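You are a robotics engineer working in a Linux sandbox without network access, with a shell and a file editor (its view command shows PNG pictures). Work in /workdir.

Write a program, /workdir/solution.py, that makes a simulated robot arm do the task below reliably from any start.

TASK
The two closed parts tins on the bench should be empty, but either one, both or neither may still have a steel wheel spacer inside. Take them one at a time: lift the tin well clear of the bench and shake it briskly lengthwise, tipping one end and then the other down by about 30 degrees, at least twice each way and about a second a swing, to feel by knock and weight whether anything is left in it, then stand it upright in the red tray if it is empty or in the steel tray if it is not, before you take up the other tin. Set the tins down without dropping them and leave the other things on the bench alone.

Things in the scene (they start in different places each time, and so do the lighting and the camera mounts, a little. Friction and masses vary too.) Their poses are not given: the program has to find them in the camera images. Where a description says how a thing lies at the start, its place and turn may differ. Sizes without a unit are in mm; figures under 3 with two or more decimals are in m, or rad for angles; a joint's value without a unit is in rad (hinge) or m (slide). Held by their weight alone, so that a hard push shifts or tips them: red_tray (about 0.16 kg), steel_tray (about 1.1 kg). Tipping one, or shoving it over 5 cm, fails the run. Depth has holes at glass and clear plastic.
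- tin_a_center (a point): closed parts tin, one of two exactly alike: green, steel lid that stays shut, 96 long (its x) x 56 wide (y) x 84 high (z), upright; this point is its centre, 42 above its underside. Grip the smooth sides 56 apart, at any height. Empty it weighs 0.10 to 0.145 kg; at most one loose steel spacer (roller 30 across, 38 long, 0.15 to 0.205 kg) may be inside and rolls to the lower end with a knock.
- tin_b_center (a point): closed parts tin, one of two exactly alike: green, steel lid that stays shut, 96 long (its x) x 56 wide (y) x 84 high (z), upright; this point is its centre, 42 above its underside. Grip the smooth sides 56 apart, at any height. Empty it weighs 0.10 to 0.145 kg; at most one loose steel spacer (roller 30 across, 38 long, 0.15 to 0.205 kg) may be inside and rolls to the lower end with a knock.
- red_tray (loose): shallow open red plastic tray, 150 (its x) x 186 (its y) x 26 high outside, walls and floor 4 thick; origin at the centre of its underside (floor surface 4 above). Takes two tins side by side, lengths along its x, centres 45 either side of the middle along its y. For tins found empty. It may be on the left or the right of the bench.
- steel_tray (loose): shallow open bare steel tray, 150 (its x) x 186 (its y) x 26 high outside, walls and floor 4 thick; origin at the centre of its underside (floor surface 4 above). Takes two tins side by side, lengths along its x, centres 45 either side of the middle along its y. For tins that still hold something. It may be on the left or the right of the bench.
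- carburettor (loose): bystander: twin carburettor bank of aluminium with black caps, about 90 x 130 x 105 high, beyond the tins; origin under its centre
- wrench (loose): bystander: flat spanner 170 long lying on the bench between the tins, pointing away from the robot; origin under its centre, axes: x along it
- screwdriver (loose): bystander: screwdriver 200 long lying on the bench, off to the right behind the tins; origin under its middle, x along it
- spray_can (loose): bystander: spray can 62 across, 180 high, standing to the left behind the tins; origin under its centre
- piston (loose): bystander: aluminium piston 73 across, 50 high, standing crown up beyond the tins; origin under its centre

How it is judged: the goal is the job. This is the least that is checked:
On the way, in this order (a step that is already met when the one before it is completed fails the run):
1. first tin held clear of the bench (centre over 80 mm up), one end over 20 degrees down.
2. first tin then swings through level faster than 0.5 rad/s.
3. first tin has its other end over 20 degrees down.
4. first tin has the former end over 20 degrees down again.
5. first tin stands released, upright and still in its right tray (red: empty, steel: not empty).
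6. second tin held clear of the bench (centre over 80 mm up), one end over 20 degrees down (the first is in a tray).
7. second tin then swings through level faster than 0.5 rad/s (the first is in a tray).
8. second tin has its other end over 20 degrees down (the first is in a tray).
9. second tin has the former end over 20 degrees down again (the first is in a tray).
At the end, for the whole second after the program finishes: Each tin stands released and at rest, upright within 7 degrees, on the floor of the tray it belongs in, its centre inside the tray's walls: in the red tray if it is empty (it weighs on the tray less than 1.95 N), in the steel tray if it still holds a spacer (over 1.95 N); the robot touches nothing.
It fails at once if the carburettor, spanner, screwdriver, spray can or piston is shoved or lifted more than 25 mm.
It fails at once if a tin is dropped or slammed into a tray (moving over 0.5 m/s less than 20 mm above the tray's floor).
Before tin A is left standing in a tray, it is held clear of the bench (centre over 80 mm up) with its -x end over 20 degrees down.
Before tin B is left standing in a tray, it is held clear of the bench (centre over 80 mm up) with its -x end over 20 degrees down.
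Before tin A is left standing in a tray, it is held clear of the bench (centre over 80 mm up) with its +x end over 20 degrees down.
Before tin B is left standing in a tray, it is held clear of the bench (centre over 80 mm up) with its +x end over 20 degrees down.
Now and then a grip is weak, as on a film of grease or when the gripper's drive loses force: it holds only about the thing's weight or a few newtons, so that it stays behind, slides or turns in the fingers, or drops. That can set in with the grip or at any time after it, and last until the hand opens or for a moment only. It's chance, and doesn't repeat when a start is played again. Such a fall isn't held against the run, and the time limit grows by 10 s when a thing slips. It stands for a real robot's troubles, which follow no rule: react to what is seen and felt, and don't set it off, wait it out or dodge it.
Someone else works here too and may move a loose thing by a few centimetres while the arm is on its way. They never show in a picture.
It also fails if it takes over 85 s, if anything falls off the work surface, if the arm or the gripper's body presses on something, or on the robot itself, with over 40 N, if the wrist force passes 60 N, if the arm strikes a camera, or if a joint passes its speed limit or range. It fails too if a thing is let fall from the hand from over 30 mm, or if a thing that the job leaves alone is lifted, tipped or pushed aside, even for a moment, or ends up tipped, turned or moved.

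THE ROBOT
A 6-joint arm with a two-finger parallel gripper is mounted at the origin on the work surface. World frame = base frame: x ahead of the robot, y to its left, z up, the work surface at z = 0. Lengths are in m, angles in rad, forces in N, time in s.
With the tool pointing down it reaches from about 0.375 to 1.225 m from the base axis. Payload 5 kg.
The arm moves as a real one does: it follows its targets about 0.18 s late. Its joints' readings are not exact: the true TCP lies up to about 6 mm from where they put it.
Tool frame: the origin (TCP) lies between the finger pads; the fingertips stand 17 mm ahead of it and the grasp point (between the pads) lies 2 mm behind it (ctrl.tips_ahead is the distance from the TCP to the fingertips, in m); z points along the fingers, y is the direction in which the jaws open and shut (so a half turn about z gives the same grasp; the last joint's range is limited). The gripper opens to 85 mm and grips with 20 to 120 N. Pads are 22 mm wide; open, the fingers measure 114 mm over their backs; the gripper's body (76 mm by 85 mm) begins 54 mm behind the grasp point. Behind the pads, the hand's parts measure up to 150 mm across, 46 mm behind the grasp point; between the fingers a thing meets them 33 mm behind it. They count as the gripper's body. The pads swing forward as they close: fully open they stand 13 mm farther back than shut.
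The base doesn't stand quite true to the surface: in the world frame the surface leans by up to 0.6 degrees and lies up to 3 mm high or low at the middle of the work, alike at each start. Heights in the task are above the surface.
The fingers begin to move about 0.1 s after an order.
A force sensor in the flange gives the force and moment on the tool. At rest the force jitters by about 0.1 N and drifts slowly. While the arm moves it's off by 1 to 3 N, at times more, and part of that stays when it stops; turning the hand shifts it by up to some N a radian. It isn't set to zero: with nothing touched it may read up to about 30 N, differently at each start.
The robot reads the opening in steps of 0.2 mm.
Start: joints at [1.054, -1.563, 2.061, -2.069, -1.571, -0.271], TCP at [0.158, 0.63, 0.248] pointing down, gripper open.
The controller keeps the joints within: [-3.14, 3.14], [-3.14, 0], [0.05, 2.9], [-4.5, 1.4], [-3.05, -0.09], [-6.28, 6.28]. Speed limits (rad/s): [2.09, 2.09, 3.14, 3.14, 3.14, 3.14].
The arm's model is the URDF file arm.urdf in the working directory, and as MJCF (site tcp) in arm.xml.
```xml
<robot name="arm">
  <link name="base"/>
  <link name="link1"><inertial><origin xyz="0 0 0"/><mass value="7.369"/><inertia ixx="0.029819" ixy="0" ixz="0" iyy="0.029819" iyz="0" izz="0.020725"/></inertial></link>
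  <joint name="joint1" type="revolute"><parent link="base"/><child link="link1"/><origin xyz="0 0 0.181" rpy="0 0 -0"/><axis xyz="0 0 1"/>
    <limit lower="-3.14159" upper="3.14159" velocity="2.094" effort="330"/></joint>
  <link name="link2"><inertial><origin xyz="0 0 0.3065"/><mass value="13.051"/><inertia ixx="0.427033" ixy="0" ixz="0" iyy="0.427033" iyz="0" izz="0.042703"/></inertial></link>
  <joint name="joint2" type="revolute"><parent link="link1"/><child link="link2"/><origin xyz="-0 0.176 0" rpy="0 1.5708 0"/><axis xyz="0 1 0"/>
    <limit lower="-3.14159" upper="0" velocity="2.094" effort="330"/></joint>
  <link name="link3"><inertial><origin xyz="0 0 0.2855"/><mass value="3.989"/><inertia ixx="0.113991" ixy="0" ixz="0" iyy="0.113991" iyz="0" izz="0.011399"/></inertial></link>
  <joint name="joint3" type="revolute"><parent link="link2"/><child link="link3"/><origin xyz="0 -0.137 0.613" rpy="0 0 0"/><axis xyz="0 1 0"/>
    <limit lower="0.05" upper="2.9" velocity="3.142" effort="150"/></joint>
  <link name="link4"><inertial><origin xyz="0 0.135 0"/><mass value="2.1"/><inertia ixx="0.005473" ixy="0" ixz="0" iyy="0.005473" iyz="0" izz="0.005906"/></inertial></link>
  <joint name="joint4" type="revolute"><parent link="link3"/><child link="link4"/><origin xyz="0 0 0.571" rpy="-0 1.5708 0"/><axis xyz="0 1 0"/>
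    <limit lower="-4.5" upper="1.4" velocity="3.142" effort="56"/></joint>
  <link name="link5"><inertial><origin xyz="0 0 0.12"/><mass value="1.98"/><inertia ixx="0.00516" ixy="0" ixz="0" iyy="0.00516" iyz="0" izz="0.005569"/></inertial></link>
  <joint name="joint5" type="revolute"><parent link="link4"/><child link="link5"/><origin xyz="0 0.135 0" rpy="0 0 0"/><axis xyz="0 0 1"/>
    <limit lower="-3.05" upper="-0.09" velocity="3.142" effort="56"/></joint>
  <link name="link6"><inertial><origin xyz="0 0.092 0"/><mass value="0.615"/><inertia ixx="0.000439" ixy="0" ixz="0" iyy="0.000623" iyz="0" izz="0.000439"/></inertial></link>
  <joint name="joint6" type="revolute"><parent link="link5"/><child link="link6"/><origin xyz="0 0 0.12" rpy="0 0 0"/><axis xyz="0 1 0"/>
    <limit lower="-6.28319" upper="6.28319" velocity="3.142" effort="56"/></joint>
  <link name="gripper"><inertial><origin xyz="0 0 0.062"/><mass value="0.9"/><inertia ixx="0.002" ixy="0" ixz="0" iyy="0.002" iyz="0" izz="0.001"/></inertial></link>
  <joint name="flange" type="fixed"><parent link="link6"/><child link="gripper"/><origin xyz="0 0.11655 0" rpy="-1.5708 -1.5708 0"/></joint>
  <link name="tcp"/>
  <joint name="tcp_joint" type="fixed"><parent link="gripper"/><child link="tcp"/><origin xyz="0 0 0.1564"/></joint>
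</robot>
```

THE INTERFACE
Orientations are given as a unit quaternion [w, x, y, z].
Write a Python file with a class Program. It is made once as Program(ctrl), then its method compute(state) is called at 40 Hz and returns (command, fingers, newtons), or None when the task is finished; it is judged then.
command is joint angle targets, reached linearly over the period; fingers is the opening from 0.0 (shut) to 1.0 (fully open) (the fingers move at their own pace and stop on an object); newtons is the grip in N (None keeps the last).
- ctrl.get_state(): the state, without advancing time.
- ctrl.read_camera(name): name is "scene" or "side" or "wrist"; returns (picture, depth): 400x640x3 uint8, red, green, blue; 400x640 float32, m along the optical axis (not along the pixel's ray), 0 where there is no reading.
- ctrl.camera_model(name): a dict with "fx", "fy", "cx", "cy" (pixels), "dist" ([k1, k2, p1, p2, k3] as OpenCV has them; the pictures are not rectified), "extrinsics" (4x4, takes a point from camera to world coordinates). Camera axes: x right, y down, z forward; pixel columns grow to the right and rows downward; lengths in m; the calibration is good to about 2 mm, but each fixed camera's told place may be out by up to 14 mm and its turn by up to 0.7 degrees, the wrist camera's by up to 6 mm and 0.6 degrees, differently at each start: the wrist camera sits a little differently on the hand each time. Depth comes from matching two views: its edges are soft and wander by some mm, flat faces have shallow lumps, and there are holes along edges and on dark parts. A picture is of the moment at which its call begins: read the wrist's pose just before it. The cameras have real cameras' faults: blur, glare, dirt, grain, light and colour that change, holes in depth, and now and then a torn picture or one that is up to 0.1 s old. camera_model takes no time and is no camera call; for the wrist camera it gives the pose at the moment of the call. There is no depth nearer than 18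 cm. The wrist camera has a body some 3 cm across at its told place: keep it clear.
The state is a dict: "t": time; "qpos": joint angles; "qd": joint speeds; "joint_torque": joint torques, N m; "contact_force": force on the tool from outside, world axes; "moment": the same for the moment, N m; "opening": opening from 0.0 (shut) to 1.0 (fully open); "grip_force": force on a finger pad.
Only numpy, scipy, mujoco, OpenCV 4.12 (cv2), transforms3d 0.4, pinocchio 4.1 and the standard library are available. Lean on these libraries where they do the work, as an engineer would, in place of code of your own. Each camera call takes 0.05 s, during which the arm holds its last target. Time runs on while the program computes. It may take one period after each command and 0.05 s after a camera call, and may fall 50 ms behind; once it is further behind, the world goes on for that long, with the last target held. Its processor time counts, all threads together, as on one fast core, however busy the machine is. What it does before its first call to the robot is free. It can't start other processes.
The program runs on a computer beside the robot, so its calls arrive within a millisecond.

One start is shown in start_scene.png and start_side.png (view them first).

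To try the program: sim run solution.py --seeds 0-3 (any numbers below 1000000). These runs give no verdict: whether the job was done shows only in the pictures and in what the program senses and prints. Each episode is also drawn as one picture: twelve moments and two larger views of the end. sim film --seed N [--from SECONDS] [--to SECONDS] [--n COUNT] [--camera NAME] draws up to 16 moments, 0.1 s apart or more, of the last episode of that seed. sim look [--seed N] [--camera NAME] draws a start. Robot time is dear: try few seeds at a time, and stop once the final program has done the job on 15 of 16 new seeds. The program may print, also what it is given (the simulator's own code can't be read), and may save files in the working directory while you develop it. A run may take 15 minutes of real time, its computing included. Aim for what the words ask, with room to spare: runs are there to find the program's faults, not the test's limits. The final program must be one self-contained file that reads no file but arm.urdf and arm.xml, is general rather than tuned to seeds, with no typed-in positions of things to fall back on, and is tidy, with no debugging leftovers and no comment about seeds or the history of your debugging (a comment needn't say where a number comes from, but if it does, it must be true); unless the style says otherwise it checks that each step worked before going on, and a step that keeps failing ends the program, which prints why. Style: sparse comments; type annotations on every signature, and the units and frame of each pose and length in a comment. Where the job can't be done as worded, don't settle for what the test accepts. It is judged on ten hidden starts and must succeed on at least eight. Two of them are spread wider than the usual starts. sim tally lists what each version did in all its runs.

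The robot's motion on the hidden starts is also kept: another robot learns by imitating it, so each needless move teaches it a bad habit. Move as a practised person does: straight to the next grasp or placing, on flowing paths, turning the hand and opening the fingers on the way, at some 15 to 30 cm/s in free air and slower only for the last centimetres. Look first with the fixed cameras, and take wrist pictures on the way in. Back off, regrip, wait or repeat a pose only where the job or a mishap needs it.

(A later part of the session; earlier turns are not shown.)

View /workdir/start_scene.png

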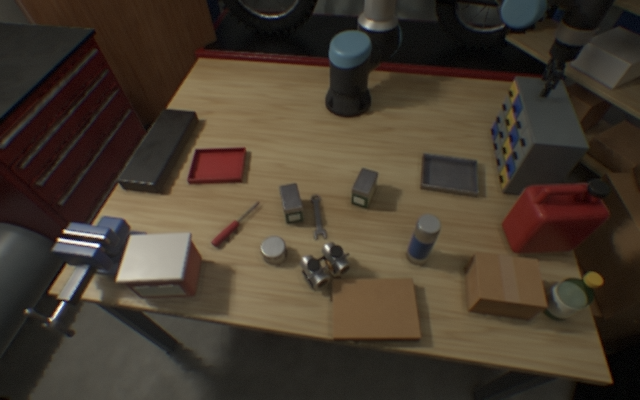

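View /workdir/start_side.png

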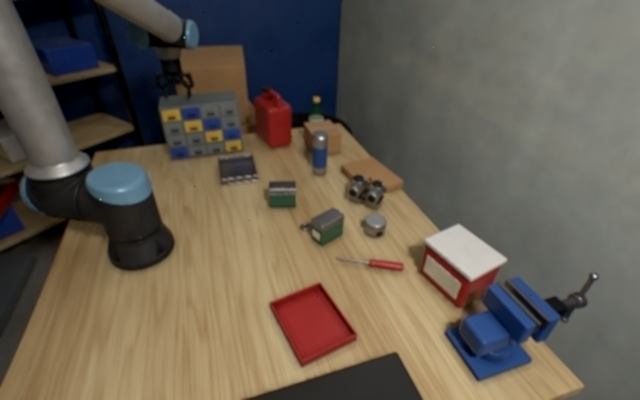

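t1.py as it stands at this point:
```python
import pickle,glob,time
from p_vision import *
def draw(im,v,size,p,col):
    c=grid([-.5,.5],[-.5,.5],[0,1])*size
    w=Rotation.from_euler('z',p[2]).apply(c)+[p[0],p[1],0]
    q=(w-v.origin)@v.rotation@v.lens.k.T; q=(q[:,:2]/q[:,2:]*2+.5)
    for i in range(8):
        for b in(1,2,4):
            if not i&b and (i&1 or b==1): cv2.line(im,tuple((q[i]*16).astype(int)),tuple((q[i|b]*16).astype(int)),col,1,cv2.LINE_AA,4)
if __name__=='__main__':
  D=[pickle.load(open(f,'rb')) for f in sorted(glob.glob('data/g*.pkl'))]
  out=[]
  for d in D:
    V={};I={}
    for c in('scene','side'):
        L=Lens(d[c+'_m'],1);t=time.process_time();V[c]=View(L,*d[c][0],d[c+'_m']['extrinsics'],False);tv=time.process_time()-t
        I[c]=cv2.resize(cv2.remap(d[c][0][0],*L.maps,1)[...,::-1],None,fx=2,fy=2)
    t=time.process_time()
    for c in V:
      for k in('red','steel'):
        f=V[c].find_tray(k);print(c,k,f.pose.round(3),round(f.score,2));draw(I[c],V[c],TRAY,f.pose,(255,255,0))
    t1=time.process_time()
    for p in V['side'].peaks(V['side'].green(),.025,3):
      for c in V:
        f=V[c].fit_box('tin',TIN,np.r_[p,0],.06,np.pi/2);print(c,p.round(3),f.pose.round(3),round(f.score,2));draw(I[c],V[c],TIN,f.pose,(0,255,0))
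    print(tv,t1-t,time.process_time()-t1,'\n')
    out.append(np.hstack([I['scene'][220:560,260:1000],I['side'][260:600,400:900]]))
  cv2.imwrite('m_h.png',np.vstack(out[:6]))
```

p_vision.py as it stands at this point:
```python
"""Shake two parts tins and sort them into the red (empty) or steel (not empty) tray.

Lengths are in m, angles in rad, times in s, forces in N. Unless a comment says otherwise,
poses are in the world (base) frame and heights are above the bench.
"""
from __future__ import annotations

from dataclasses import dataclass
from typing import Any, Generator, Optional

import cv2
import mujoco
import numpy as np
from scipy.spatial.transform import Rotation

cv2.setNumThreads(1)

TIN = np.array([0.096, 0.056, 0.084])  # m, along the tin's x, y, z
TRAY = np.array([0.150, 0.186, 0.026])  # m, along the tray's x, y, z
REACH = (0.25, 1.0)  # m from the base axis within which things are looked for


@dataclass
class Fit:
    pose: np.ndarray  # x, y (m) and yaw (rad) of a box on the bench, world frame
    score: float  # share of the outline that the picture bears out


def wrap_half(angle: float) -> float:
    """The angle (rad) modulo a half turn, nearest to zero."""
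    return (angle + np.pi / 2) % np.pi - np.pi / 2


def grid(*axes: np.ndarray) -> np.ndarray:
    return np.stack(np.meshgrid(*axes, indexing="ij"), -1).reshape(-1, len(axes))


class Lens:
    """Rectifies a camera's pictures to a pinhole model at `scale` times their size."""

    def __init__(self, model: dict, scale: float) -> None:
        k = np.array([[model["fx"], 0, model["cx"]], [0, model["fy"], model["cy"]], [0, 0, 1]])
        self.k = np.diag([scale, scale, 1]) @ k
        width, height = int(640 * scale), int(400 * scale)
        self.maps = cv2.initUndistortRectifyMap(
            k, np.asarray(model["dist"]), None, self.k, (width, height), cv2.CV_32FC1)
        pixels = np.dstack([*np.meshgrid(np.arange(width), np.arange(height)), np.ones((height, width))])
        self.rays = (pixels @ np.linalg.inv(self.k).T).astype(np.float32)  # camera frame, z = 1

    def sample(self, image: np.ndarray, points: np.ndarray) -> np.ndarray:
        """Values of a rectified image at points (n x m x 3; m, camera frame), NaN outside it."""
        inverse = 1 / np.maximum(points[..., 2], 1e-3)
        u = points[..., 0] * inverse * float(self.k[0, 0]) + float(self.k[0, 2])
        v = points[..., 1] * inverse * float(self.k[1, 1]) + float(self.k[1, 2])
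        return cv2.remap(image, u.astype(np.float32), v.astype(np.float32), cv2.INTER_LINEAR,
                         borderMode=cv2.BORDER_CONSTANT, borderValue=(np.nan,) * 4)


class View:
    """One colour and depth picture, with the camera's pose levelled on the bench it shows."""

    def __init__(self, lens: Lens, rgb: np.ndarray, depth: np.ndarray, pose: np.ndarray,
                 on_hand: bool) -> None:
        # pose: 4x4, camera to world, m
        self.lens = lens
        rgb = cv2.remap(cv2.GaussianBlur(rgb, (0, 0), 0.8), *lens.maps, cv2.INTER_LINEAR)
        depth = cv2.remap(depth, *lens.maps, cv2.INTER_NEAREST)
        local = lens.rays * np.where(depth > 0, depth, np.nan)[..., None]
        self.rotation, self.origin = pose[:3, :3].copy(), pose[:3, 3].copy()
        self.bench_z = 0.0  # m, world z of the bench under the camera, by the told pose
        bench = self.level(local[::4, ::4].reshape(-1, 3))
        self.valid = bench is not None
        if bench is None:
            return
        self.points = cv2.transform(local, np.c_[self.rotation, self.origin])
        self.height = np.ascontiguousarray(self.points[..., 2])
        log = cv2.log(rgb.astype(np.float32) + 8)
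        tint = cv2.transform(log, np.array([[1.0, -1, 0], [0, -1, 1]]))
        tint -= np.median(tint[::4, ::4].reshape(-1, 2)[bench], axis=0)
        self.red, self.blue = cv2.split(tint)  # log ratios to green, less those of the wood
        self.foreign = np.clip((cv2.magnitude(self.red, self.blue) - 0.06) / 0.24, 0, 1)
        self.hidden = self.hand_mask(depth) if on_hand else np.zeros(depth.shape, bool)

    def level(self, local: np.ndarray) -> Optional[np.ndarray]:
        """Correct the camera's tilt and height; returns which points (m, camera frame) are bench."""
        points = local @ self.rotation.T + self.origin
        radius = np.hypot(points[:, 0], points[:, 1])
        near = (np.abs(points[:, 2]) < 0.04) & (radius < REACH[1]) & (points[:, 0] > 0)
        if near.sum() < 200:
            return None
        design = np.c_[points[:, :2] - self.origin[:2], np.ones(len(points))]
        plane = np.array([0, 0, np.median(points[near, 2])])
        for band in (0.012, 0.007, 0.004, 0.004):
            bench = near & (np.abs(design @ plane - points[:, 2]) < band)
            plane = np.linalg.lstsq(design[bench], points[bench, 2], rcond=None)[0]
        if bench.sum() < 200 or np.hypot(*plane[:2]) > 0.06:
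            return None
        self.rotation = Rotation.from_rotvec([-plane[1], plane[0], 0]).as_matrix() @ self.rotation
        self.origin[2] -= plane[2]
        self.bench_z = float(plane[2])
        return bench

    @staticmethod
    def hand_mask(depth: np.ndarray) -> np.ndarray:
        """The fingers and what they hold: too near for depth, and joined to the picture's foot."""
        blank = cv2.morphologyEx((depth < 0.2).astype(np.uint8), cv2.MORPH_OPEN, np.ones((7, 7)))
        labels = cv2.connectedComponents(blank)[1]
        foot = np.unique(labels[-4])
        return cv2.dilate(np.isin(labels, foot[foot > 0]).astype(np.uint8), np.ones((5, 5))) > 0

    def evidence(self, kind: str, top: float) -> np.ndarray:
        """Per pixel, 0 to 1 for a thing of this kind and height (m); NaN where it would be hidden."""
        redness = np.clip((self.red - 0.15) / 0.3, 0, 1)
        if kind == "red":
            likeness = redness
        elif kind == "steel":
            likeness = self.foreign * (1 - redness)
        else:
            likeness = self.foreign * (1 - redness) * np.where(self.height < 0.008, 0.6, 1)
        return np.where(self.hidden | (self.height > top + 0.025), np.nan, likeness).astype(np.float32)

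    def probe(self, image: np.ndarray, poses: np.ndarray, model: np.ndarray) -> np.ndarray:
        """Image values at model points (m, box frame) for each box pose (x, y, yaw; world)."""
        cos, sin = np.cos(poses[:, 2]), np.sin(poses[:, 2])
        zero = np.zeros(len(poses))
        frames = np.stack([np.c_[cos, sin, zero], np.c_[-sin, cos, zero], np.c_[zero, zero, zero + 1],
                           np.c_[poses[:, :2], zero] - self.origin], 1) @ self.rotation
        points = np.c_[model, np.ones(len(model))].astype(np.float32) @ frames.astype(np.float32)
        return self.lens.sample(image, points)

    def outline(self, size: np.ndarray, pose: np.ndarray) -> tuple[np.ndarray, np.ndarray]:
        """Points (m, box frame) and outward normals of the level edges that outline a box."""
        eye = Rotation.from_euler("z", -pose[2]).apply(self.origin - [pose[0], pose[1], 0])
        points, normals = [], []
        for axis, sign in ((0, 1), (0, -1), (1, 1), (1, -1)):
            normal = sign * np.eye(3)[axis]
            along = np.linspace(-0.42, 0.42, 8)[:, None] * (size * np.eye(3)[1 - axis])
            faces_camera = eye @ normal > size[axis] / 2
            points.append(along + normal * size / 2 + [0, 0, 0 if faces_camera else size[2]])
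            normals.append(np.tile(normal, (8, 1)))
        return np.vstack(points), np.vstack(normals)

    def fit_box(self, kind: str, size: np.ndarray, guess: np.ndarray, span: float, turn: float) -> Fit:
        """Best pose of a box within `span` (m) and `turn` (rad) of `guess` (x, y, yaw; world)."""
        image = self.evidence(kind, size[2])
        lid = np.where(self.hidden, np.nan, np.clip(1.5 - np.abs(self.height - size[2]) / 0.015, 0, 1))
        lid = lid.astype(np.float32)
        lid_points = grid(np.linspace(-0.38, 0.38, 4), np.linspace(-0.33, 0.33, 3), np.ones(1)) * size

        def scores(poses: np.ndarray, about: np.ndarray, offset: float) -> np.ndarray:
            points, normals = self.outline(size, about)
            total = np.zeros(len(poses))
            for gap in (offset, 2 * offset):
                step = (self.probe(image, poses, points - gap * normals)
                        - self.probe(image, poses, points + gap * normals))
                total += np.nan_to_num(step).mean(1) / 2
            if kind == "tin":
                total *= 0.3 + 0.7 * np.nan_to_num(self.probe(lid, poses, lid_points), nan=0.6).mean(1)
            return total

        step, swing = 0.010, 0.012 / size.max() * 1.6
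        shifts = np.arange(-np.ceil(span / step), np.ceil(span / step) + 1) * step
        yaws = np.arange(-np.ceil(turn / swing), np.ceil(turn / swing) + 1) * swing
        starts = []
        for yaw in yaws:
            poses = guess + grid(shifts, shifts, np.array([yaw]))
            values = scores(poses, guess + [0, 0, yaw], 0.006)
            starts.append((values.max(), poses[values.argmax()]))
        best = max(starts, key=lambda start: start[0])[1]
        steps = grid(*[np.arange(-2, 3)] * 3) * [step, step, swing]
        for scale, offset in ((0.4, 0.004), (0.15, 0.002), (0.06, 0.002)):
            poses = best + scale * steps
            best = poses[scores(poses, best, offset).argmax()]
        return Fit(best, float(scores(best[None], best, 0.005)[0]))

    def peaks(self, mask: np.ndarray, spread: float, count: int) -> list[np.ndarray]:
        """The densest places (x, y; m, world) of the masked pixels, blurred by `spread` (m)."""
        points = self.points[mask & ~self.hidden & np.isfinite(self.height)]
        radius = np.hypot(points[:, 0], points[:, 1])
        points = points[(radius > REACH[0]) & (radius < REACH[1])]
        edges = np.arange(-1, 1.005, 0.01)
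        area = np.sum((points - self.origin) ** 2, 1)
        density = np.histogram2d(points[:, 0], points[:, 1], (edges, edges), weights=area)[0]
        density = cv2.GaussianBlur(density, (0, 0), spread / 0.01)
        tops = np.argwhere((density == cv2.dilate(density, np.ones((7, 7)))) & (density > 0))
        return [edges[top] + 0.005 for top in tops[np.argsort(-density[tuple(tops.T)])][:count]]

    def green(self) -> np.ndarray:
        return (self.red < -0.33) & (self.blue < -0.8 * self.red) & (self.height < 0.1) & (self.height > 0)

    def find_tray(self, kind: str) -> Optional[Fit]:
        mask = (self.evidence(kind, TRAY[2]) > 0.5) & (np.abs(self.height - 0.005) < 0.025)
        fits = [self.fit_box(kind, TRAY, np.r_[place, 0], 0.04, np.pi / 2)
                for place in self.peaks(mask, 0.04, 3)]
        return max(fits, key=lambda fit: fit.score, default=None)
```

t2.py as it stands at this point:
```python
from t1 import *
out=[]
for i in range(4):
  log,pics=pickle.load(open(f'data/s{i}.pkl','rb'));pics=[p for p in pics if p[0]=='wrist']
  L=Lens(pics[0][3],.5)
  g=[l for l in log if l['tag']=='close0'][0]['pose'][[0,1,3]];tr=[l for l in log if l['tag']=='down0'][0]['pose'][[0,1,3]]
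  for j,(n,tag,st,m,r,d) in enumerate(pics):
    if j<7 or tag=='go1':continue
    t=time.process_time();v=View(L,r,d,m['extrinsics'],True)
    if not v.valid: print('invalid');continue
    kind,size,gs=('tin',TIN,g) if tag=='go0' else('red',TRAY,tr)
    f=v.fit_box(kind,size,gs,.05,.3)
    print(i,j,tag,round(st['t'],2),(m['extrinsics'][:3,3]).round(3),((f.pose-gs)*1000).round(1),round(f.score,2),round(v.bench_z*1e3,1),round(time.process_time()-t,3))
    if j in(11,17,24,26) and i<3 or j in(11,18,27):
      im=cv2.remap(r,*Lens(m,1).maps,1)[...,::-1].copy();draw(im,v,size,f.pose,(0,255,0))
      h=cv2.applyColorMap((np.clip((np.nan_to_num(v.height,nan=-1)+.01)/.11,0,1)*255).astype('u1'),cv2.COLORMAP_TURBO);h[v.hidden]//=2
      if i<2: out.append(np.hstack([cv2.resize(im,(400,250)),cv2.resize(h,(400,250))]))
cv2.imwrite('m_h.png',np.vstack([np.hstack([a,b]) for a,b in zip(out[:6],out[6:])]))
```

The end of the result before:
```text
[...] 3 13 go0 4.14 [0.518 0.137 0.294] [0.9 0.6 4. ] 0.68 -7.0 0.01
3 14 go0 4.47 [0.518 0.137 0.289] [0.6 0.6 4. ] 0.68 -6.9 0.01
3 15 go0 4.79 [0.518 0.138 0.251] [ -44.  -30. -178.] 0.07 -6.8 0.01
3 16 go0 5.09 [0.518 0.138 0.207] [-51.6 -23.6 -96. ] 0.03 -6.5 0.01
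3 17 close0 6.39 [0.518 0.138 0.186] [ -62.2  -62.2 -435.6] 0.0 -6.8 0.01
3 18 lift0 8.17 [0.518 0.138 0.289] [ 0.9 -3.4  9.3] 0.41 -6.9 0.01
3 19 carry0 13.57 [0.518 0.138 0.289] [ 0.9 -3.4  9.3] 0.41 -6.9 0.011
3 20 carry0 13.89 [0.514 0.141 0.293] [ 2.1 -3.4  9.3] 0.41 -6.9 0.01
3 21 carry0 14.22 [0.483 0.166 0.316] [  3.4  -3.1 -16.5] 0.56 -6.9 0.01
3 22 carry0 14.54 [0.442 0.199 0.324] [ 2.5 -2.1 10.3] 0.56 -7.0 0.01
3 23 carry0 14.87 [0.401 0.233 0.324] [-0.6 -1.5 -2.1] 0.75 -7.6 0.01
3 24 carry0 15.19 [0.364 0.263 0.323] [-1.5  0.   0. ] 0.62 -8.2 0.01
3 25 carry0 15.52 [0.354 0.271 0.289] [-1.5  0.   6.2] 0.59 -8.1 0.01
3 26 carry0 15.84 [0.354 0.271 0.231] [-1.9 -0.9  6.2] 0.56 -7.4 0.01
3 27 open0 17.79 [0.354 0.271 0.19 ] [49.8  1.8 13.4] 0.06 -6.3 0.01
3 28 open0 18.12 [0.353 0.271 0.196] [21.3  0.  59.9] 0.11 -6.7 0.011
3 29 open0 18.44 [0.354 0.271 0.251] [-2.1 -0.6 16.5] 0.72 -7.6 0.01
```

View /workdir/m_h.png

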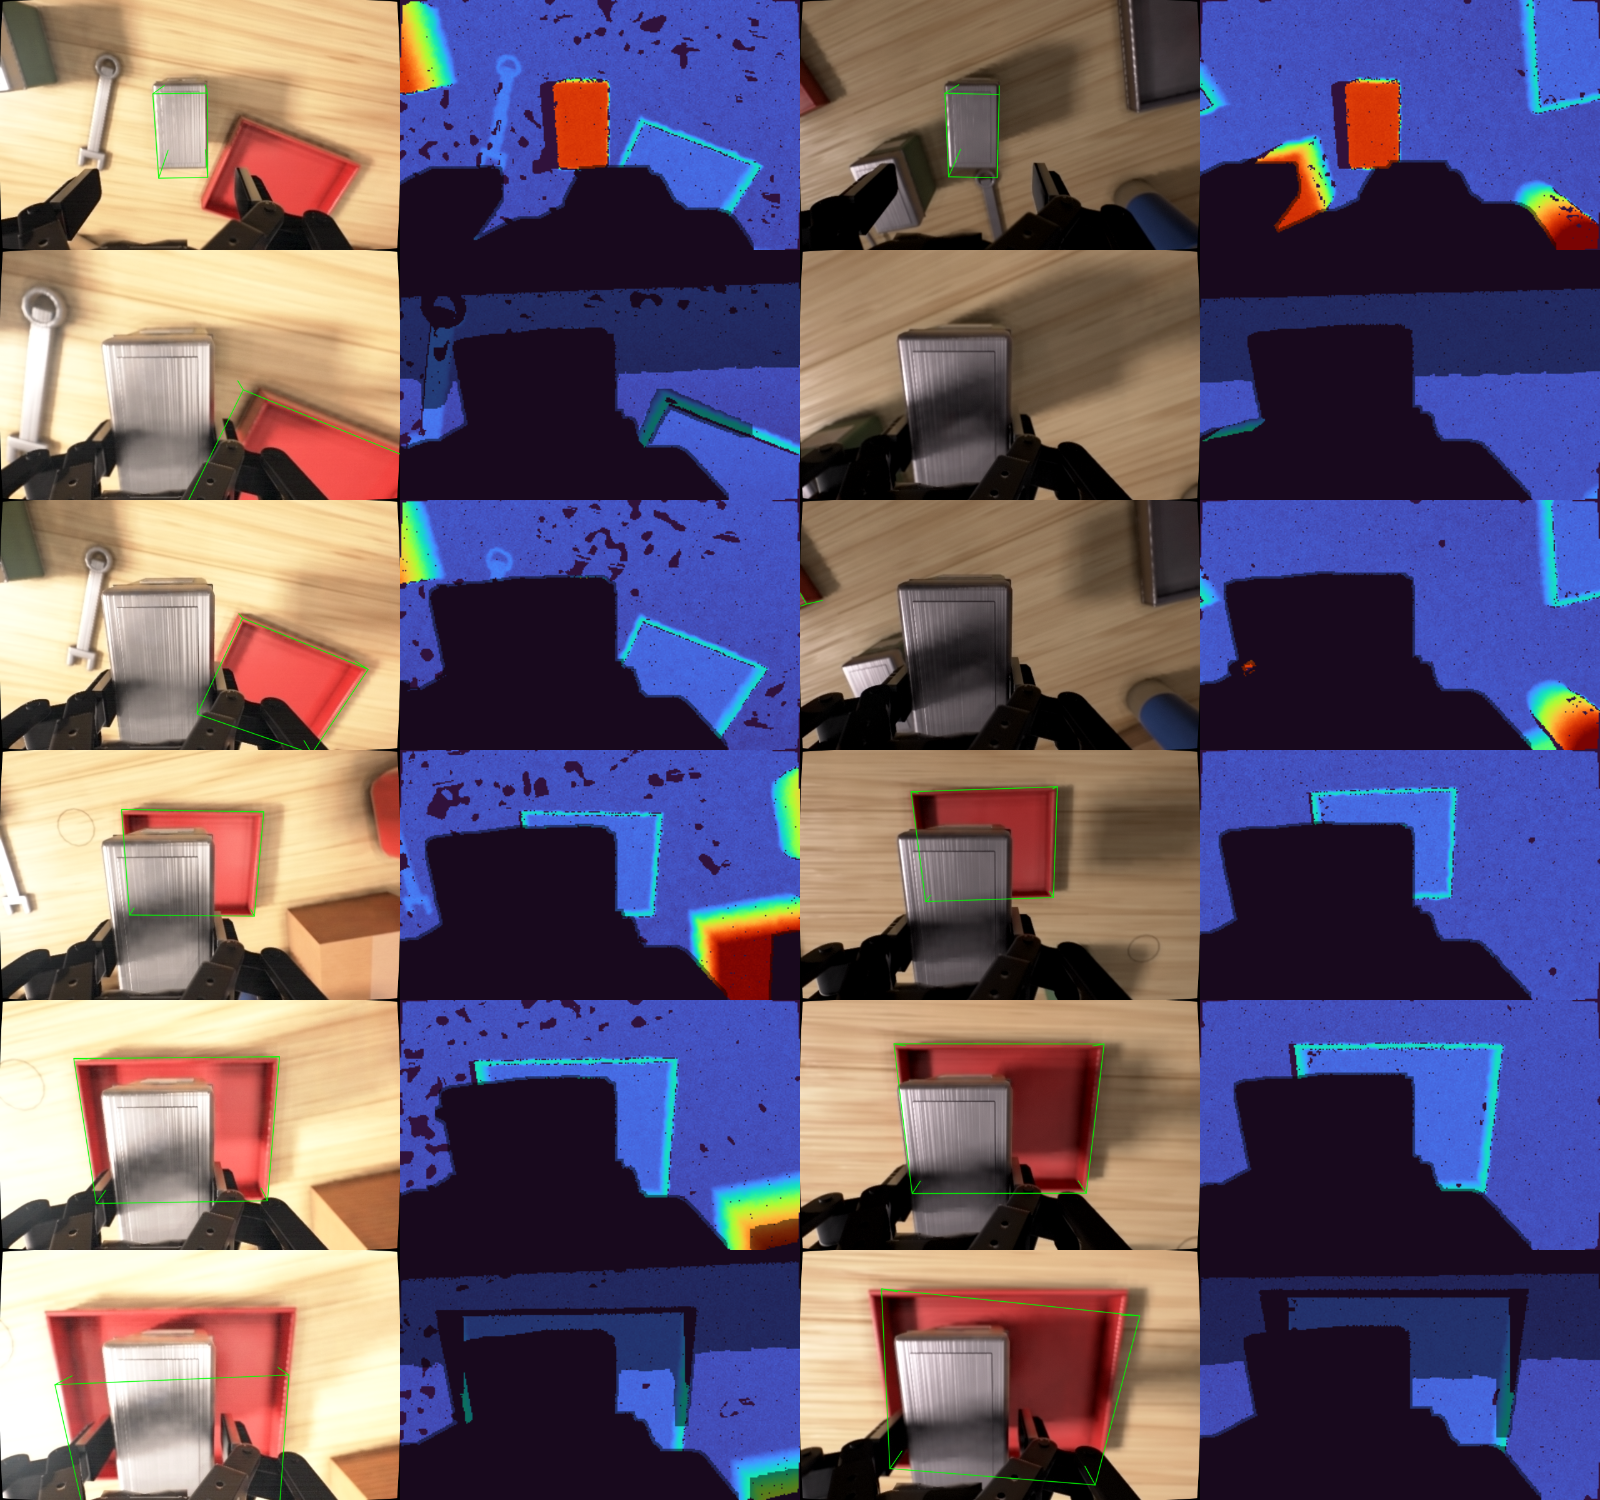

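```bash
cd /workdir; python3 - <<'E'
s=open('p_vision.py').read()
a=s.index("    def evidence(");b=s.index("    def probe(")
s=s[:a]+'''    def likeness(self, kind: str, top: float) -> np.ndarray:
        """Per pixel, 0 to 1 for the colour of this kind of thing; NaN where it is hidden.

        top: the thing's height, m.
        """
        redness = np.clip((self.red - 0.15) / 0.3, 0, 1)
        likeness = redness if kind == "red" else self.foreign * (1 - redness)
        return np.where(self.hidden | (self.height > top + 0.025), np.nan, likeness).astype(np.float32)

    def relief(self, kind: str, top: float) -> np.ndarray:
        """Per pixel, 0 to 1 for lying at the height `top` (m) of a lid or rim; NaN where hidden."""
        if kind == "tin":
            relief = np.nan_to_num(np.clip(1.6 - np.abs(self.height - top) / 0.015, 0, 1), nan=0.25)
        else:
            relief = np.clip(self.height / (0.022 if self.on_hand else 0.014), 0, 1)
        return np.where(self.hidden | (self.height > top + 0.025), np.nan, relief).astype(np.float32)

'''+s[b:]
a=s.index("    def outline(");b=s.index("    def peaks(")
s=s[:a]+'''    def fit_box(self, kind: str, guess: np.ndarray, span: float, turn: float) -> Fit:
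        """Best pose of a tin or tray within `span` (m) and `turn` (rad) of `guess` (x, y, yaw; world)."""
        size = TIN if kind == "tin" else TRAY
        colour, relief = self.likeness(kind, size[2]), self.relief(kind, size[2])
        normals = np.repeat([[1.0, 0, 0], [-1, 0, 0], [0, 1, 0], [0, -1, 0]], 8, axis=0)
        along = np.tile(np.linspace(-0.42, 0.42, 8), 4)[:, None] * np.cross([0, 0, 1], normals)
        rim = (normals / 2 + along + [0, 0, 1]) * size
        by_relief = 0.75 if self.on_hand and kind == "tin" else 0.4

        def sides(poses: np.ndarray, gap: float) -> np.ndarray:
            """For each pose, how well each of the four sides shows, tested `gap` (m) across it."""
            x, y, yaw = poses.mean(0)
            eye = Rotation.from_euler("z", -yaw).apply(self.origin - [x, y, 0])
            outline = rim.copy()
            outline[np.sum((eye - rim) * normals, 1) > 0, 2] = 0  # a wall in view ends at its foot

            def step(image: np.ndarray, inner: np.ndarray, outer: np.ndarray) -> np.ndarray:
                return np.nan_to_num(self.probe(image, poses, inner) - self.probe(image, poses, outer))

            total = 0.0
            for across in (gap * normals, 2 * gap * normals):
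                total += (1 - by_relief) * step(colour, outline - across, outline + across)
                if kind == "tin":
                    total += by_relief * step(relief, rim - across, rim + across)
            if kind != "tin":
                crest = rim - 0.002 * normals
                for across in (0.014 * normals, -0.014 * normals):
                    total += by_relief * step(relief, crest, crest + across)
            return total.reshape(-1, 4, 8).mean(2) / 2

        stride, swing = 0.009, 0.018 / size.max()
        shifts = np.arange(-np.ceil(span / stride), np.ceil(span / stride) + 1) * stride
        starts = []
        for yaw in np.arange(-np.ceil(turn / swing), np.ceil(turn / swing) + 1) * swing:
            poses = guess + grid(shifts, shifts, np.array([yaw]))
            values = sides(poses, 0.006).sum(1)
            starts.append((values.max(), poses[values.argmax()]))
        best = max(starts, key=lambda start: start[0])[1]
        steps = grid(*[np.arange(-2, 3)] * 3) * [stride, stride, swing]
        for scale, gap in ((0.4, 0.004), (0.15, 0.002), (0.06, 0.0015)):
            poses = best + scale * steps
            best = poses[sides(poses, gap).sum(1).argmax()]
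        shown = sides(best[None], 0.005)[0]
        return Fit(best, float(shown.mean()), float(shown.reshape(2, 2).max(1).min()))

'''+s[b:]
s=s.replace("    score: float  # share of the outline that the picture bears out\n","    score: float  # share of the outline that the picture bears out\n    support: float  # the same for the best side across the less well seen axis\n")
s=s.replace("        self.lens = lens\n","        self.lens, self.on_hand = lens, on_hand\n").replace("(depth < 0.2)","(depth == 0)")
a=s.index("    def green(")
s=s[:a]+'''    def tins(self) -> list[Fit]:
        lids = np.abs(self.height - TIN[2]) < 0.012
        middle = (np.abs(self.height - TIN[2] / 2) < 0.035) & self.green()
        flat = self.peaks(lids & (self.likeness("tin", TIN[2]) > 0.3), 0.02, 8)
        return [self.fit_box("tin", np.r_[place, 0], 0.035, np.pi / 2)
                for place in flat + self.peaks(middle, 0.025, 2)]

    def green(self) -> np.ndarray:
        return (self.red < -0.28) & (self.blue < -0.8 * self.red) & (self.height < 0.1)

    def greenness(self, pose: np.ndarray) -> float:
        """Share of green in the lower walls of a tin at this pose (x, y, yaw; world)."""
        core = grid(np.linspace(-0.35, 0.35, 6), np.linspace(-0.2, 0.2, 3), np.linspace(0, 0.3, 4)) * TIN
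        return float(np.nan_to_num(self.probe(self.green().astype(np.float32), pose[None], core)).mean())

    def trays(self, kind: str) -> list[Fit]:
        mask = (self.likeness(kind, TRAY[2]) > 0.5) & (np.abs(self.height - 0.005) < 0.025)
        return [self.fit_box(kind, np.r_[place, 0], 0.04, np.pi / 2) for place in self.peaks(mask, 0.04, 3)]
'''
open('p_vision.py','w').write(s)
s=open('t1.py').read()
a=s.index("    t=time.process_time()\n    for c in V")
s=s[:a]+'''    t=time.process_time()
    for c in V:
      for k in('red','steel'):
        print(c,k,[(f.pose.round(3).tolist(),round(f.score,2)) for f in V[c].trays(k)])
    t1=time.process_time()
    for c in V:
      for f in V[c].tins():
        if f.score>.2: print(c,f.pose.round(3),round(f.score,2),round(f.support,2),[round(v.greenness(f.pose),2) for v in V.values()])
    print(tv,t1-t,time.process_time()-t1,'\\n')
'''
open('t1.py','w').write(s)
s=open('t2.py').read().replace("fit_box(kind,size,","fit_box(kind,").replace("round(f.score,2),","round(f.score,2),round(f.support,2),").replace("j<7 or","j<8 or j>26 or j in(16,17,19,20) or")
open('t2.py','w').write(s)
E
python3 t1.py; python3 t2.py
```

```text
scene red [([0.59, 0.282, -0.208], 0.73), ([0.676, -0.244, -1.131], 0.06), ([0.55, 0.56, 0.251], 0.06)]
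scene steel [([0.504, -0.306, 0.049], 0.45), ([0.929, -0.38, 1.262], 0.07), ([0.79, 0.49, -1.668], 0.05)]
side red [([0.592, 0.289, -0.222], 0.33), ([0.781, -0.258, 0.774], 0.08), ([0.554, 0.585, -0.299], 0.1)]
side steel [([0.502, -0.315, 0.091], 0.44), ([0.776, -0.603, -1.563], 0.22), ([0.169, 0.611, -1.329], 0.13)]
scene [0.516 0.129 0.156] 0.56 0.68 [0.0, 0.98]
scene [ 0.463 -0.089  0.261] 0.51 0.55 [0.0, 0.83]
scene [ 0.807 -0.038 -0.497] 0.38 0.47 [0.0, 0.0]
scene [ 0.807 -0.038 -0.487] 0.38 0.47 [0.0, 0.0]
scene [ 0.744 -0.619  1.519] 0.25 0.32 [0.0, 0.0]
scene [ 0.782  0.437 -0.011] 0.23 0.39 [0.0, 0.0]
scene [ 0.854 -0.353  0.189] 0.24 0.41 [0.0, 0.0]
side [ 0.464 -0.102  0.33 ] 0.44 0.56 [0.0, 0.83]
side [0.508 0.113 0.148] 0.48 0.59 [0.0, 0.82]
side [ 0.757 -0.611  1.547] 0.41 0.46 [0.0, 0.0]
side [ 0.797 -0.056 -0.566] 0.26 0.13 [0.0, 0.0]
side [ 0.797 -0.055 -0.581] 0.26 0.12 [0.0, 0.0]
side [0.508 0.112 0.148] 0.48 0.58 [0.0, 0.81]
side [ 0.464 -0.102  0.33 ] 0.44 0.56 [0.0, 0.83]
0.01623360000000007 0.45616868 0.39739816000000006 

scene red [([0.451, 0.334, -0.14], 0.67), ([0.734, -0.204, -1.206], 0.09), ([0.585, 0.602, 1.121], 0.05)]
scene steel [([0.514, -0.288, -0.195], 0.4), ([0.254, -0.6, -1.622], 0.11), ([0.764, 0.498, -1.502], 0.08)]
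side red [([0.461, 0.348, -0.164], 0.5), ([0.826, -0.28, -0.886], 0.09), ([0.564, 0.627, -0.265], 0.11)]
side steel [([0.522, -0.289, -0.182], 0.46), ([0.783, -0.589, 1.587], 0.22), ([0.166, 0.641, -1.43], 0.13)]
scene [0.563 0.104 0.051] 0.61 0.67 [0.0, 0.78]
scene [ 0.567 -0.093  0.397] 0.53 0.6 [0.0, 0.69]
scene [ 0.749  0.01  -0.709] 0.26 0.24 [0.0, 0.0]
scene [ 0.736 -0.011 -0.621] 0.29 0.38 [0.0, 0.0]
scene [ 0.796  0.464 -1.545] 0.22 0.41 [0.0, 0.0]
scene [ 0.854 -0.342  0.191] 0.21 0.41 [0.0, 0.0]
side [ 0.571 -0.083  0.416] 0.41 0.5 [0.0, 0.67]
side [0.561 0.104 0.03 ] 0.42 0.47 [0.0, 0.76]
side [ 0.763 -0.594  1.545] 0.37 0.4 [0.0, 0.0]
side [0.715 0.014 1.129] 0.23 0.24 [0.0, 0.0]
side [ 0.727 -0.014 -0.448] 0.3 0.12 [0.0, 0.0]
side [0.561 0.104 0.03 ] 0.42 0.46 [0.0, 0.76]
side [ 0.571 -0.083  0.416] 0.41 0.5 [0.0, 0.66]
0.011063349999999694 0.46163626000000013 0.3935570099999999 

scene red [([0.348, -0.237, 0.033], 0.62), ([0.464, -0.609, -1.519], 0.09), ([0.255, -0.616, -0.59], 0.1)]
scene steel [([0.525, 0.353, -0.133], 0.46), ([0.47, -0.6, 1.564], 0.17), ([0.834, -0.38, 0.149], 0.09)]
side red [([0.354, -0.231, 0.03], 0.75), ([0.87, -0.419, 0.118], 0.12), ([0.736, -0.247, 0.976], 0.1)]
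side steel [([0.777, -0.591, 1.573], 0.22), ([0.542, 0.362, -0.32], 0.18), ([0.173, 0.625, -1.506], 0.15)]
scene [ 0.514  0.053 -0.3  ] 0.57 0.77 [0.0, 0.87]
scene [ 0.554 -0.075 -0.199] 0.51 0.58 [0.0, 0.99]
scene [ 0.863 -0.053 -0.847] 0.34 0.39 [0.0, 0.0]
scene [ 0.855 -0.044 -0.844] 0.31 0.39 [0.0, 0.0]
scene [ 0.749 -0.61  -1.614] 0.26 0.22 [0.0, 0.0]
side [ 0.509  0.053 -0.304] 0.33 0.27 [0.0, 0.85]
side [ 0.754 -0.598 -1.537] 0.43 0.49 [0.0, 0.0]
side [ 0.552 -0.091 -0.259] 0.48 0.51 [0.0, 0.86]
side [ 0.302  0.581 -0.221] 0.21 0.16 [0.0, 0.0]
side [0.359 0.576 0.103] 0.22 0.19 [0.0, 0.0]
side [ 0.767 -0.402  1.751] 0.21 0.24 [0.0, 0.0]
side [ 0.856 -0.057 -0.767] 0.29 0.15 [0.0, 0.0]
side [ 0.856 -0.057 -0.767] 0.29 0.15 [0.0, 0.0]
side [ 0.552 -0.09  -0.259] 0.48 0.51 [0.0, 0.88]
side [ 0.517  0.054 -0.416] 0.32 0.33 [0.0, 0.85]
0.009737859999999987 0.4441453499999999 0.38674028000000016 

scene red [([0.489, 0.401, -0.161], 0.63), ([0.64, -0.143, 1.219], 0.07)]
scene steel [([0.447, -0.238, -0.144], 0.45), ([0.579, -0.06, -1.406], 0.09), ([0.919, -0.288, 1.181], 0.07)]
side red [([0.483, 0.403, -0.175], 0.47), ([0.87, -0.433, 0.144], 0.11), ([0.631, -0.171, 0.832], 0.09)]
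side steel [([0.437, -0.248, -0.19], 0.46), ([0.801, -0.584, 0.005], 0.35), ([0.159, 0.613, -1.326], 0.13)]
scene [ 0.592 -0.071  0.45 ] 0.57 0.64 [0.0, 0.61]
scene [0.55  0.117 0.004] 0.68 0.77 [0.0, 0.94]
scene [ 0.751 -0.607  1.491] 0.29 0.38 [0.0, 0.0]
scene [ 0.749  0.055 -0.778] 0.32 0.34 [0.0, 0.0]
scene [ 0.751  0.06  -0.904] 0.29 0.29 [0.0, 0.0]
scene [ 0.885 -0.364  1.734] 0.23 0.44 [0.0, 0.0]
side [ 0.576 -0.086  0.232] 0.38 0.47 [0.0, 0.43]
side [ 0.542  0.098 -0.184] 0.42 0.33 [0.0, 0.71]
side [ 0.759 -0.61  -1.564] 0.43 0.55 [0.0, 0.0]
side [ 0.738  0.035 -0.607] 0.24 0.12 [0.0, 0.0]
side [0.778 0.024 0.997] 0.23 0.25 [0.0, 0.0]
side [ 0.542  0.099 -0.195] 0.42 0.33 [0.0, 0.73]
side [ 0.579 -0.087  0.347] 0.38 0.5 [0.0, 0.47]
0.009267550000000124 0.4410859789999999 0.39191829000000045 

scene red [([0.427, 0.253, 0.078], 0.69), ([0.671, -0.306, -1.376], 0.11), ([0.543, 0.577, 0.187], 0.09)]
scene steel [([0.418, -0.318, -1.651], 0.26), ([0.545, 0.079, -0.472], 0.1), ([0.16, 0.601, 1.03], 0.05)]
side red [([0.434, 0.253, 0.038], 0.55), ([0.579, -0.227, 0.875], 0.09), ([0.553, 0.565, -0.274], 0.09)]
side steel [([0.399, -0.307, -0.082], 0.5), ([0.779, -0.603, -1.577], 0.21), ([0.16, 0.605, 0.17], 0.09)]
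scene [ 0.592  0.114 -0.024] 0.6 0.67 [0.0, 0.88]
scene [ 0.612 -0.101 -0.324] 0.49 0.53 [0.0, 0.94]
scene [ 0.755 -0.62  -1.624] 0.32 0.29 [0.0, 0.0]
scene [ 0.726  0.022 -1.179] 0.26 0.32 [0.0, 0.0]
scene [ 0.784  0.439 -0.081] 0.23 0.41 [0.0, 0.0]
scene [0.726 0.023 1.871] 0.26 0.3 [0.0, 0.0]
side [ 0.603 -0.11  -0.506] 0.51 0.57 [0.0, 0.93]
side [ 0.753 -0.629 -1.545] 0.4 0.56 [0.0, 0.0]
side [0.587 0.096 0.011] 0.41 0.45 [0.0, 0.64]
side [0.809 0.451 1.161] 0.2 0.15 [0.0, 0.0]
side [ 0.721 -0.006 -0.859] 0.21 0.09 [0.0, 0.0]
side [0.656 0.248 1.241] 0.35 0.09 [0.0, 0.0]
side [ 0.82  -0.458 -1.339] 0.2 0.3 [0.0, 0.0]
side [ 0.603 -0.111 -0.518] 0.51 0.57 [0.0, 0.93]
side [0.587 0.096 0.008] 0.41 0.45 [0.0, 0.64]
0.009504910000000422 0.4765377500000003 0.39350518 

scene red [([0.351, -0.384, -0.074], 0.6), ([0.765, -0.219, 0.958], 0.11), ([0.555, 0.572, 0.298], 0.08)]
scene steel [([0.511, 0.329, -0.205], 0.5), ([0.49, -0.528, 0.645], 0.08), ([0.749, 0.44, -0.067], 0.09)]
side red [([0.337, -0.392, -0.071], 0.78), ([0.744, -0.232, 0.982], 0.11), ([0.794, -0.425, -1.287], 0.1)]
side steel [([0.766, -0.602, -1.581], 0.18), ([0.503, 0.343, -0.203], 0.16), ([0.159, 0.606, -1.369], 0.1)]
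scene [ 0.628 -0.077 -0.067] 0.58 0.66 [0.0, 0.68]
scene [ 0.623  0.1   -0.092] 0.58 0.6 [0.0, 0.8]
scene [ 0.361  0.58  -0.024] 0.21 0.32 [0.0, 0.0]
scene [ 0.763  0.011 -1.198] 0.31 0.23 [0.0, 0.0]
scene [ 0.763  0.011 -1.219] 0.31 0.24 [0.0, 0.0]
scene [ 0.799  0.462 -1.65 ] 0.28 0.49 [0.0, 0.0]
scene [ 0.758 -0.615 -1.652] 0.33 0.39 [0.0, 0.0]
side [ 0.743 -0.628  1.594] 0.4 0.52 [0.0, 0.0]
side [ 0.602 -0.094 -0.079] 0.42 0.52 [0.0, 0.74]
side [ 0.603  0.078 -0.146] 0.3 0.38 [0.0, 0.56]
side [ 0.737 -0.083 -0.862] 0.24 0.18 [0.0, 0.0]
side [ 0.797 -0.464  1.699] 0.2 0.4 [0.0, 0.0]
side [0.658 0.237 1.241] 0.34 0.18 [0.0, 0.0]
side [ 0.711 -0.025 -0.733] 0.21 0.13 [0.0, 0.0]
side [ 0.603  0.078 -0.146] 0.3 0.37 [0.0, 0.55]
side [ 0.603 -0.094 -0.126] 0.41 0.5 [0.0, 0.74]
0.009169739999999926 0.4422856399999997 0.38966524000000025 

scene red [([0.442, -0.37, -0.106], 0.52), ([0.758, -0.253, 0.28], 0.07), ([0.541, 0.604, 0.158], 0.11)]
scene steel [([0.412, 0.322, 0.144], 0.43), ([0.472, -0.552, 0.009], 0.11), ([0.887, -0.328, 1.249], 0.08)]
side red [([0.431, -0.381, -0.097], 0.79), ([0.746, -0.254, -0.601], 0.08), ([0.547, 0.608, -0.267], 0.12)]
side steel [([0.392, 0.303, -0.034], 0.16), ([0.766, -0.589, -1.564], 0.25), ([0.152, 0.631, -1.388], 0.15)]
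scene [ 0.539  0.096 -0.195] 0.52 0.68 [0.0, 0.83]
scene [ 0.536 -0.084  0.467] 0.61 0.67 [0.0, 0.42]
scene [ 0.732  0.036 -1.245] 0.35 0.41 [0.0, 0.0]
scene [0.754 0.042 1.894] 0.3 0.21 [0.0, 0.0]
scene [ 0.745 -0.6    1.579] 0.32 0.38 [0.0, 0.0]
scene [ 0.877 -0.354  1.746] 0.23 0.45 [0.0, 0.0]
scene [ 0.678  0.288 -0.165] 0.21 0.26 [0.0, 0.0]
side [ 0.513 -0.1    0.371] 0.4 0.5 [0.0, 0.29]
side [ 0.751 -0.598 -1.601] 0.41 0.51 [0.0, 0.0]
side [ 0.525  0.076 -0.118] 0.33 0.42 [0.0, 0.68]
side [ 0.719  0.017 -0.671] 0.23 0.14 [0.0, 0.0]
side [ 0.733  0.05  -0.484] 0.22 0.23 [0.0, 0.0]
side [ 0.524  0.078 -0.054] 0.35 0.45 [0.0, 0.71]
side [ 0.513 -0.1    0.382] 0.4 0.5 [0.0, 0.29]
0.009067010000000764 0.44061534999999985 0.3927717700000004 

scene red [([0.379, 0.326, 0.17], 0.69), ([0.658, -0.392, -1.346], 0.06), ([0.586, 0.612, 1.396], 0.06)]
scene steel [([0.393, -0.364, -0.097], 0.48), ([0.48, -0.631, 1.194], 0.08), ([0.814, -0.36, -1.319], 0.1)]
side red [([0.373, 0.339, 0.126], 0.53), ([0.572, 0.616, -0.256], 0.12), ([0.664, -0.284, 1.183], 0.1)]
side steel [([0.376, -0.366, -0.112], 0.6), ([0.774, -0.59, 1.528], 0.22), ([0.168, 0.631, 1.749], 0.14)]
scene [ 0.613 -0.083  0.053] 0.59 0.68 [0.01, 0.94]
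scene [0.622 0.063 0.223] 0.56 0.52 [0.0, 0.83]
scene [ 0.367  0.583 -0.037] 0.21 0.28 [0.0, 0.0]
scene [ 0.747  0.023 -1.586] 0.32 0.28 [0.0, 0.0]
scene [ 0.747  0.023 -1.586] 0.32 0.28 [0.0, 0.0]
scene [ 0.865 -0.342  0.257] 0.23 0.46 [0.0, 0.0]
scene [ 0.766 -0.608 -1.684] 0.32 0.38 [0.0, 0.0]
scene [ 0.613 -0.083  0.053] 0.59 0.69 [0.01, 0.94]
side [ 0.601  0.06  -0.146] 0.43 0.36 [0.0, 0.68]
side [ 0.593 -0.096  0.094] 0.42 0.29 [0.0, 0.85]
side [ 0.741 -0.026  0.93 ] 0.23 0.22 [0.0, 0.0]
side [ 0.758  0.043 -0.937] 0.31 0.28 [0.0, 0.0]
side [ 0.759 -0.599 -1.541] 0.33 0.37 [0.0, 0.0]
side [ 0.593 -0.096  0.092] 0.42 0.29 [0.0, 0.85]
side [ 0.601  0.058 -0.146] 0.42 0.34 [0.0, 0.66]
0.008694390000000496 0.4587165989999997 0.4041799199999998 

0 8 go0 2.83 [0.382 0.257 0.414] [-10.3   2.2   3.7] 0.73 0.7 -8.4 0.016
0 9 go0 3.15 [0.424 0.168 0.393] [ -9.   -0.5 -11.3] 0.82 0.82 -7.9 0.014
0 10 go0 3.45 [0.437 0.14  0.35 ] [ -9.8  -1.3 -11.3] 0.84 0.91 -7.5 0.013
0 11 go0 3.77 [0.438 0.139 0.306] [-10.4  -1.4  -5.6] 0.7 0.79 -7.1 0.015
0 12 go0 4.05 [0.438 0.139 0.295] [-10.4  -1.4   0. ] 0.67 0.78 -7.0 0.015
0 13 go0 4.12 [0.438 0.139 0.294] [-10.7  -1.4 -11.3] 0.67 0.77 -7.0 0.014
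0 14 go0 4.45 [0.44  0.14  0.289] [-10.7  -1.4 -11.3] 0.66 0.76 -7.0 0.013
0 15 go0 4.78 [0.444 0.143 0.251] [-12.1  -1.7  28.1] 0.42 0.4 -6.7 0.013
0 18 lift0 8.15 [0.444 0.144 0.289] [-0.5  4.9  8.7] 0.47 0.65 -6.8 0.017
0 21 carry0 14.2 [0.46  0.181 0.316] [-0.9  4.1 21.3] 0.44 0.8 -7.1 0.018
0 22 carry0 14.53 [0.48  0.225 0.324] [0.  4.4 3.9] 0.43 0.72 -7.2 0.018
0 23 carry0 14.85 [0.5   0.268 0.324] [ 1.9  5.4 14.5] 0.48 0.77 -7.4 0.018
0 24 carry0 15.18 [0.519 0.308 0.323] [2.2 4.6 8.7] 0.48 0.76 -7.6 0.018
0 25 carry0 15.5 [0.525 0.319 0.289] [ 2.3  4.1 -5.8] 0.51 0.9 -7.4 0.018
0 26 carry0 15.82 [0.525 0.319 0.231] [ 2.8  4.7 14.5] 0.48 0.88 -6.8 0.018
1 8 go0 2.83 [0.405 0.218 0.414] [-12.5   7.7  -5.6] 0.45 0.77 -7.7 0.014
1 9 go0 3.13 [0.44  0.134 0.396] [-10.4   5.8  28.1] 0.67 0.75 -7.0 0.014
1 10 go0 3.46 [0.454 0.1   0.35 ] [-9.9  4.6  0. ] 0.82 0.81 -6.6 0.015
1 11 go0 3.76 [0.454 0.099 0.309] [-10.7   4.9 -22.5] 0.7 0.75 -6.4 0.014
1 12 go0 4.06 [0.454 0.099 0.295] [-11.3   4.4 -22.5] 0.7 0.75 -6.2 0.017
1 13 go0 4.13 [0.454 0.099 0.294] [-11.3   4.4 -22.5] 0.7 0.75 -6.6 0.021
1 14 go0 4.46 [0.457 0.095 0.289] [-11.3   4.9 -16.9] 0.71 0.79 -6.4 0.013
1 15 go0 4.78 [0.462 0.089 0.251] [-11.2   5.8   5.6] 0.4 0.31 -6.3 0.02
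1 18 lift0 8.16 [0.462 0.089 0.289] [  0.4  -2.  -42.6] 0.05 0.08 -6.2 0.018
1 21 carry0 14.21 [0.422 0.024 0.317] [-17.2   0.   -5.8] 0.17 0.02 -6.2 0.021
1 22 carry0 14.53 [ 0.376 -0.052  0.324] [14.7 26.1 20.3] 0.19 0.0 -5.6 0.022
1 23 carry0 14.86 [ 0.329 -0.128  0.324] [-10.4  22.9   3.9] 0.36 0.4 -5.9 0.022
1 24 carry0 15.18 [ 0.288 -0.197  0.323] [-10.9  21.3   0. ] 0.53 0.73 -6.3 0.017
1 25 carry0 15.51 [ 0.277 -0.216  0.289] [-11.8  20.8  -3.9] 0.55 0.91 -6.1 0.018
1 26 carry0 15.83 [ 0.277 -0.216  0.231] [-11.8  21.1   0. ] 0.51 0.95 -5.2 0.02
2 8 go0 2.83 [0.425 0.254 0.414] [-18.8   1.2 -15. ] 0.56 0.71 -9.8 0.015
2 9 go0 3.15 [0.472 0.163 0.396] [-15.7   1.9 -11.2] 0.82 0.79 -9.0 0.014
2 10 go0 3.45 [0.489 0.13  0.354] [-15.2   0.5 -11.2] 0.87 0.97 -8.7 0.013
2 11 go0 3.77 [0.49  0.128 0.308] [-15.3   0.5   0. ] 0.69 0.73 -8.4 0.014
2 12 go0 4.08 [0.49  0.128 0.295] [-16.1   0.5 -16.9] 0.7 0.75 -8.2 0.014
2 13 go0 4.15 [0.49  0.128 0.294] [-15.8   0.5 -16.9] 0.7 0.73 -8.3 0.013
2 14 go0 4.47 [0.498 0.126 0.289] [-15.8   1.4   0. ] 0.71 0.78 -8.3 0.013
2 15 go0 4.78 [0.511 0.124 0.255] [-16.6   1.4   0. ] 0.51 0.42 -8.3 0.013
2 18 lift0 8.18 [0.512 0.124 0.289] [ 9.8 -5.8 -8.7] 0.3 0.44 -8.4 0.017
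2 21 carry0 14.22 [0.485 0.176 0.316] [10.7 -7.6 -5.8] 0.47 0.57 -8.4 0.019
2 22 carry0 14.55 [0.453 0.237 0.324] [  9.5  -6.3 -17.4] 0.53 0.81 -8.4 0.022
2 23 carry0 14.88 [0.422 0.297 0.324] [ 8.5 -3.5  8.7] 0.63 0.79 -9.3 0.019
2 24 carry0 15.2 [0.393 0.352 0.323] [ 24.2 -13.9 -11.6] 0.31 0.24 -10.1 0.018
2 25 carry0 15.53 [0.385 0.367 0.289] [ 24.2 -14.4 -15.5] 0.28 0.24 -10.0 0.021
2 26 carry0 15.85 [0.385 0.367 0.231] [ 27.2 -15.8  14.5] 0.22 0.21 -9.6 0.019
3 8 go0 2.84 [0.451 0.254 0.414] [ -5.4   2.3 -16.9] 0.51 0.8 -8.2 0.014
3 9 go0 3.14 [0.498 0.172 0.396] [ -1.3   1.4 -11.2] 0.9 0.87 -7.8 0.013
3 10 go0 3.47 [0.517 0.139 0.35 ] [-1.9  0.   0. ] 0.94 0.99 -7.6 0.013
3 11 go0 3.77 [0.518 0.137 0.309] [-1.9  0.  -5.6] 0.72 0.95 -7.1 0.013
3 12 go0 4.07 [0.518 0.137 0.295] [-2.4  0.  -7.5] 0.69 0.87 -7.0 0.013
3 13 go0 4.14 [0.518 0.137 0.294] [ -2.4   0.  -18.8] 0.68 0.87 -7.0 0.013
3 14 go0 4.47 [0.518 0.137 0.289] [-2.2  0.5 -7.5] 0.69 0.87 -6.9 0.013
3 15 go0 4.79 [0.518 0.138 0.251] [-2.7  0.   7.5] 0.4 0.36 -6.8 0.014
3 18 lift0 8.17 [0.518 0.138 0.289] [ 0.5 -3.5  5.8] 0.37 0.37 -6.9 0.018
3 21 carry0 14.22 [0.483 0.166 0.316] [ 1.4 -3.6  8.7] 0.45 0.61 -6.9 0.018
3 22 carry0 14.54 [0.442 0.199 0.324] [ 1.9 -2.2  8.7] 0.5 0.57 -7.0 0.017
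3 23 carry0 14.87 [0.401 0.233 0.324] [-0.5 -1.4  2.9] 0.64 0.77 -7.6 0.017
3 24 carry0 15.19 [0.364 0.263 0.323] [-1.4 -0.9  8.7] 0.54 0.74 -8.2 0.017
3 25 carry0 15.52 [0.354 0.271 0.289] [-1.9 -0.9  2.9] 0.52 0.81 -8.1 0.017
3 26 carry0 15.84 [0.354 0.271 0.231] [-1.7 -2.2  1.9] 0.53 0.93 -7.4 0.018
```

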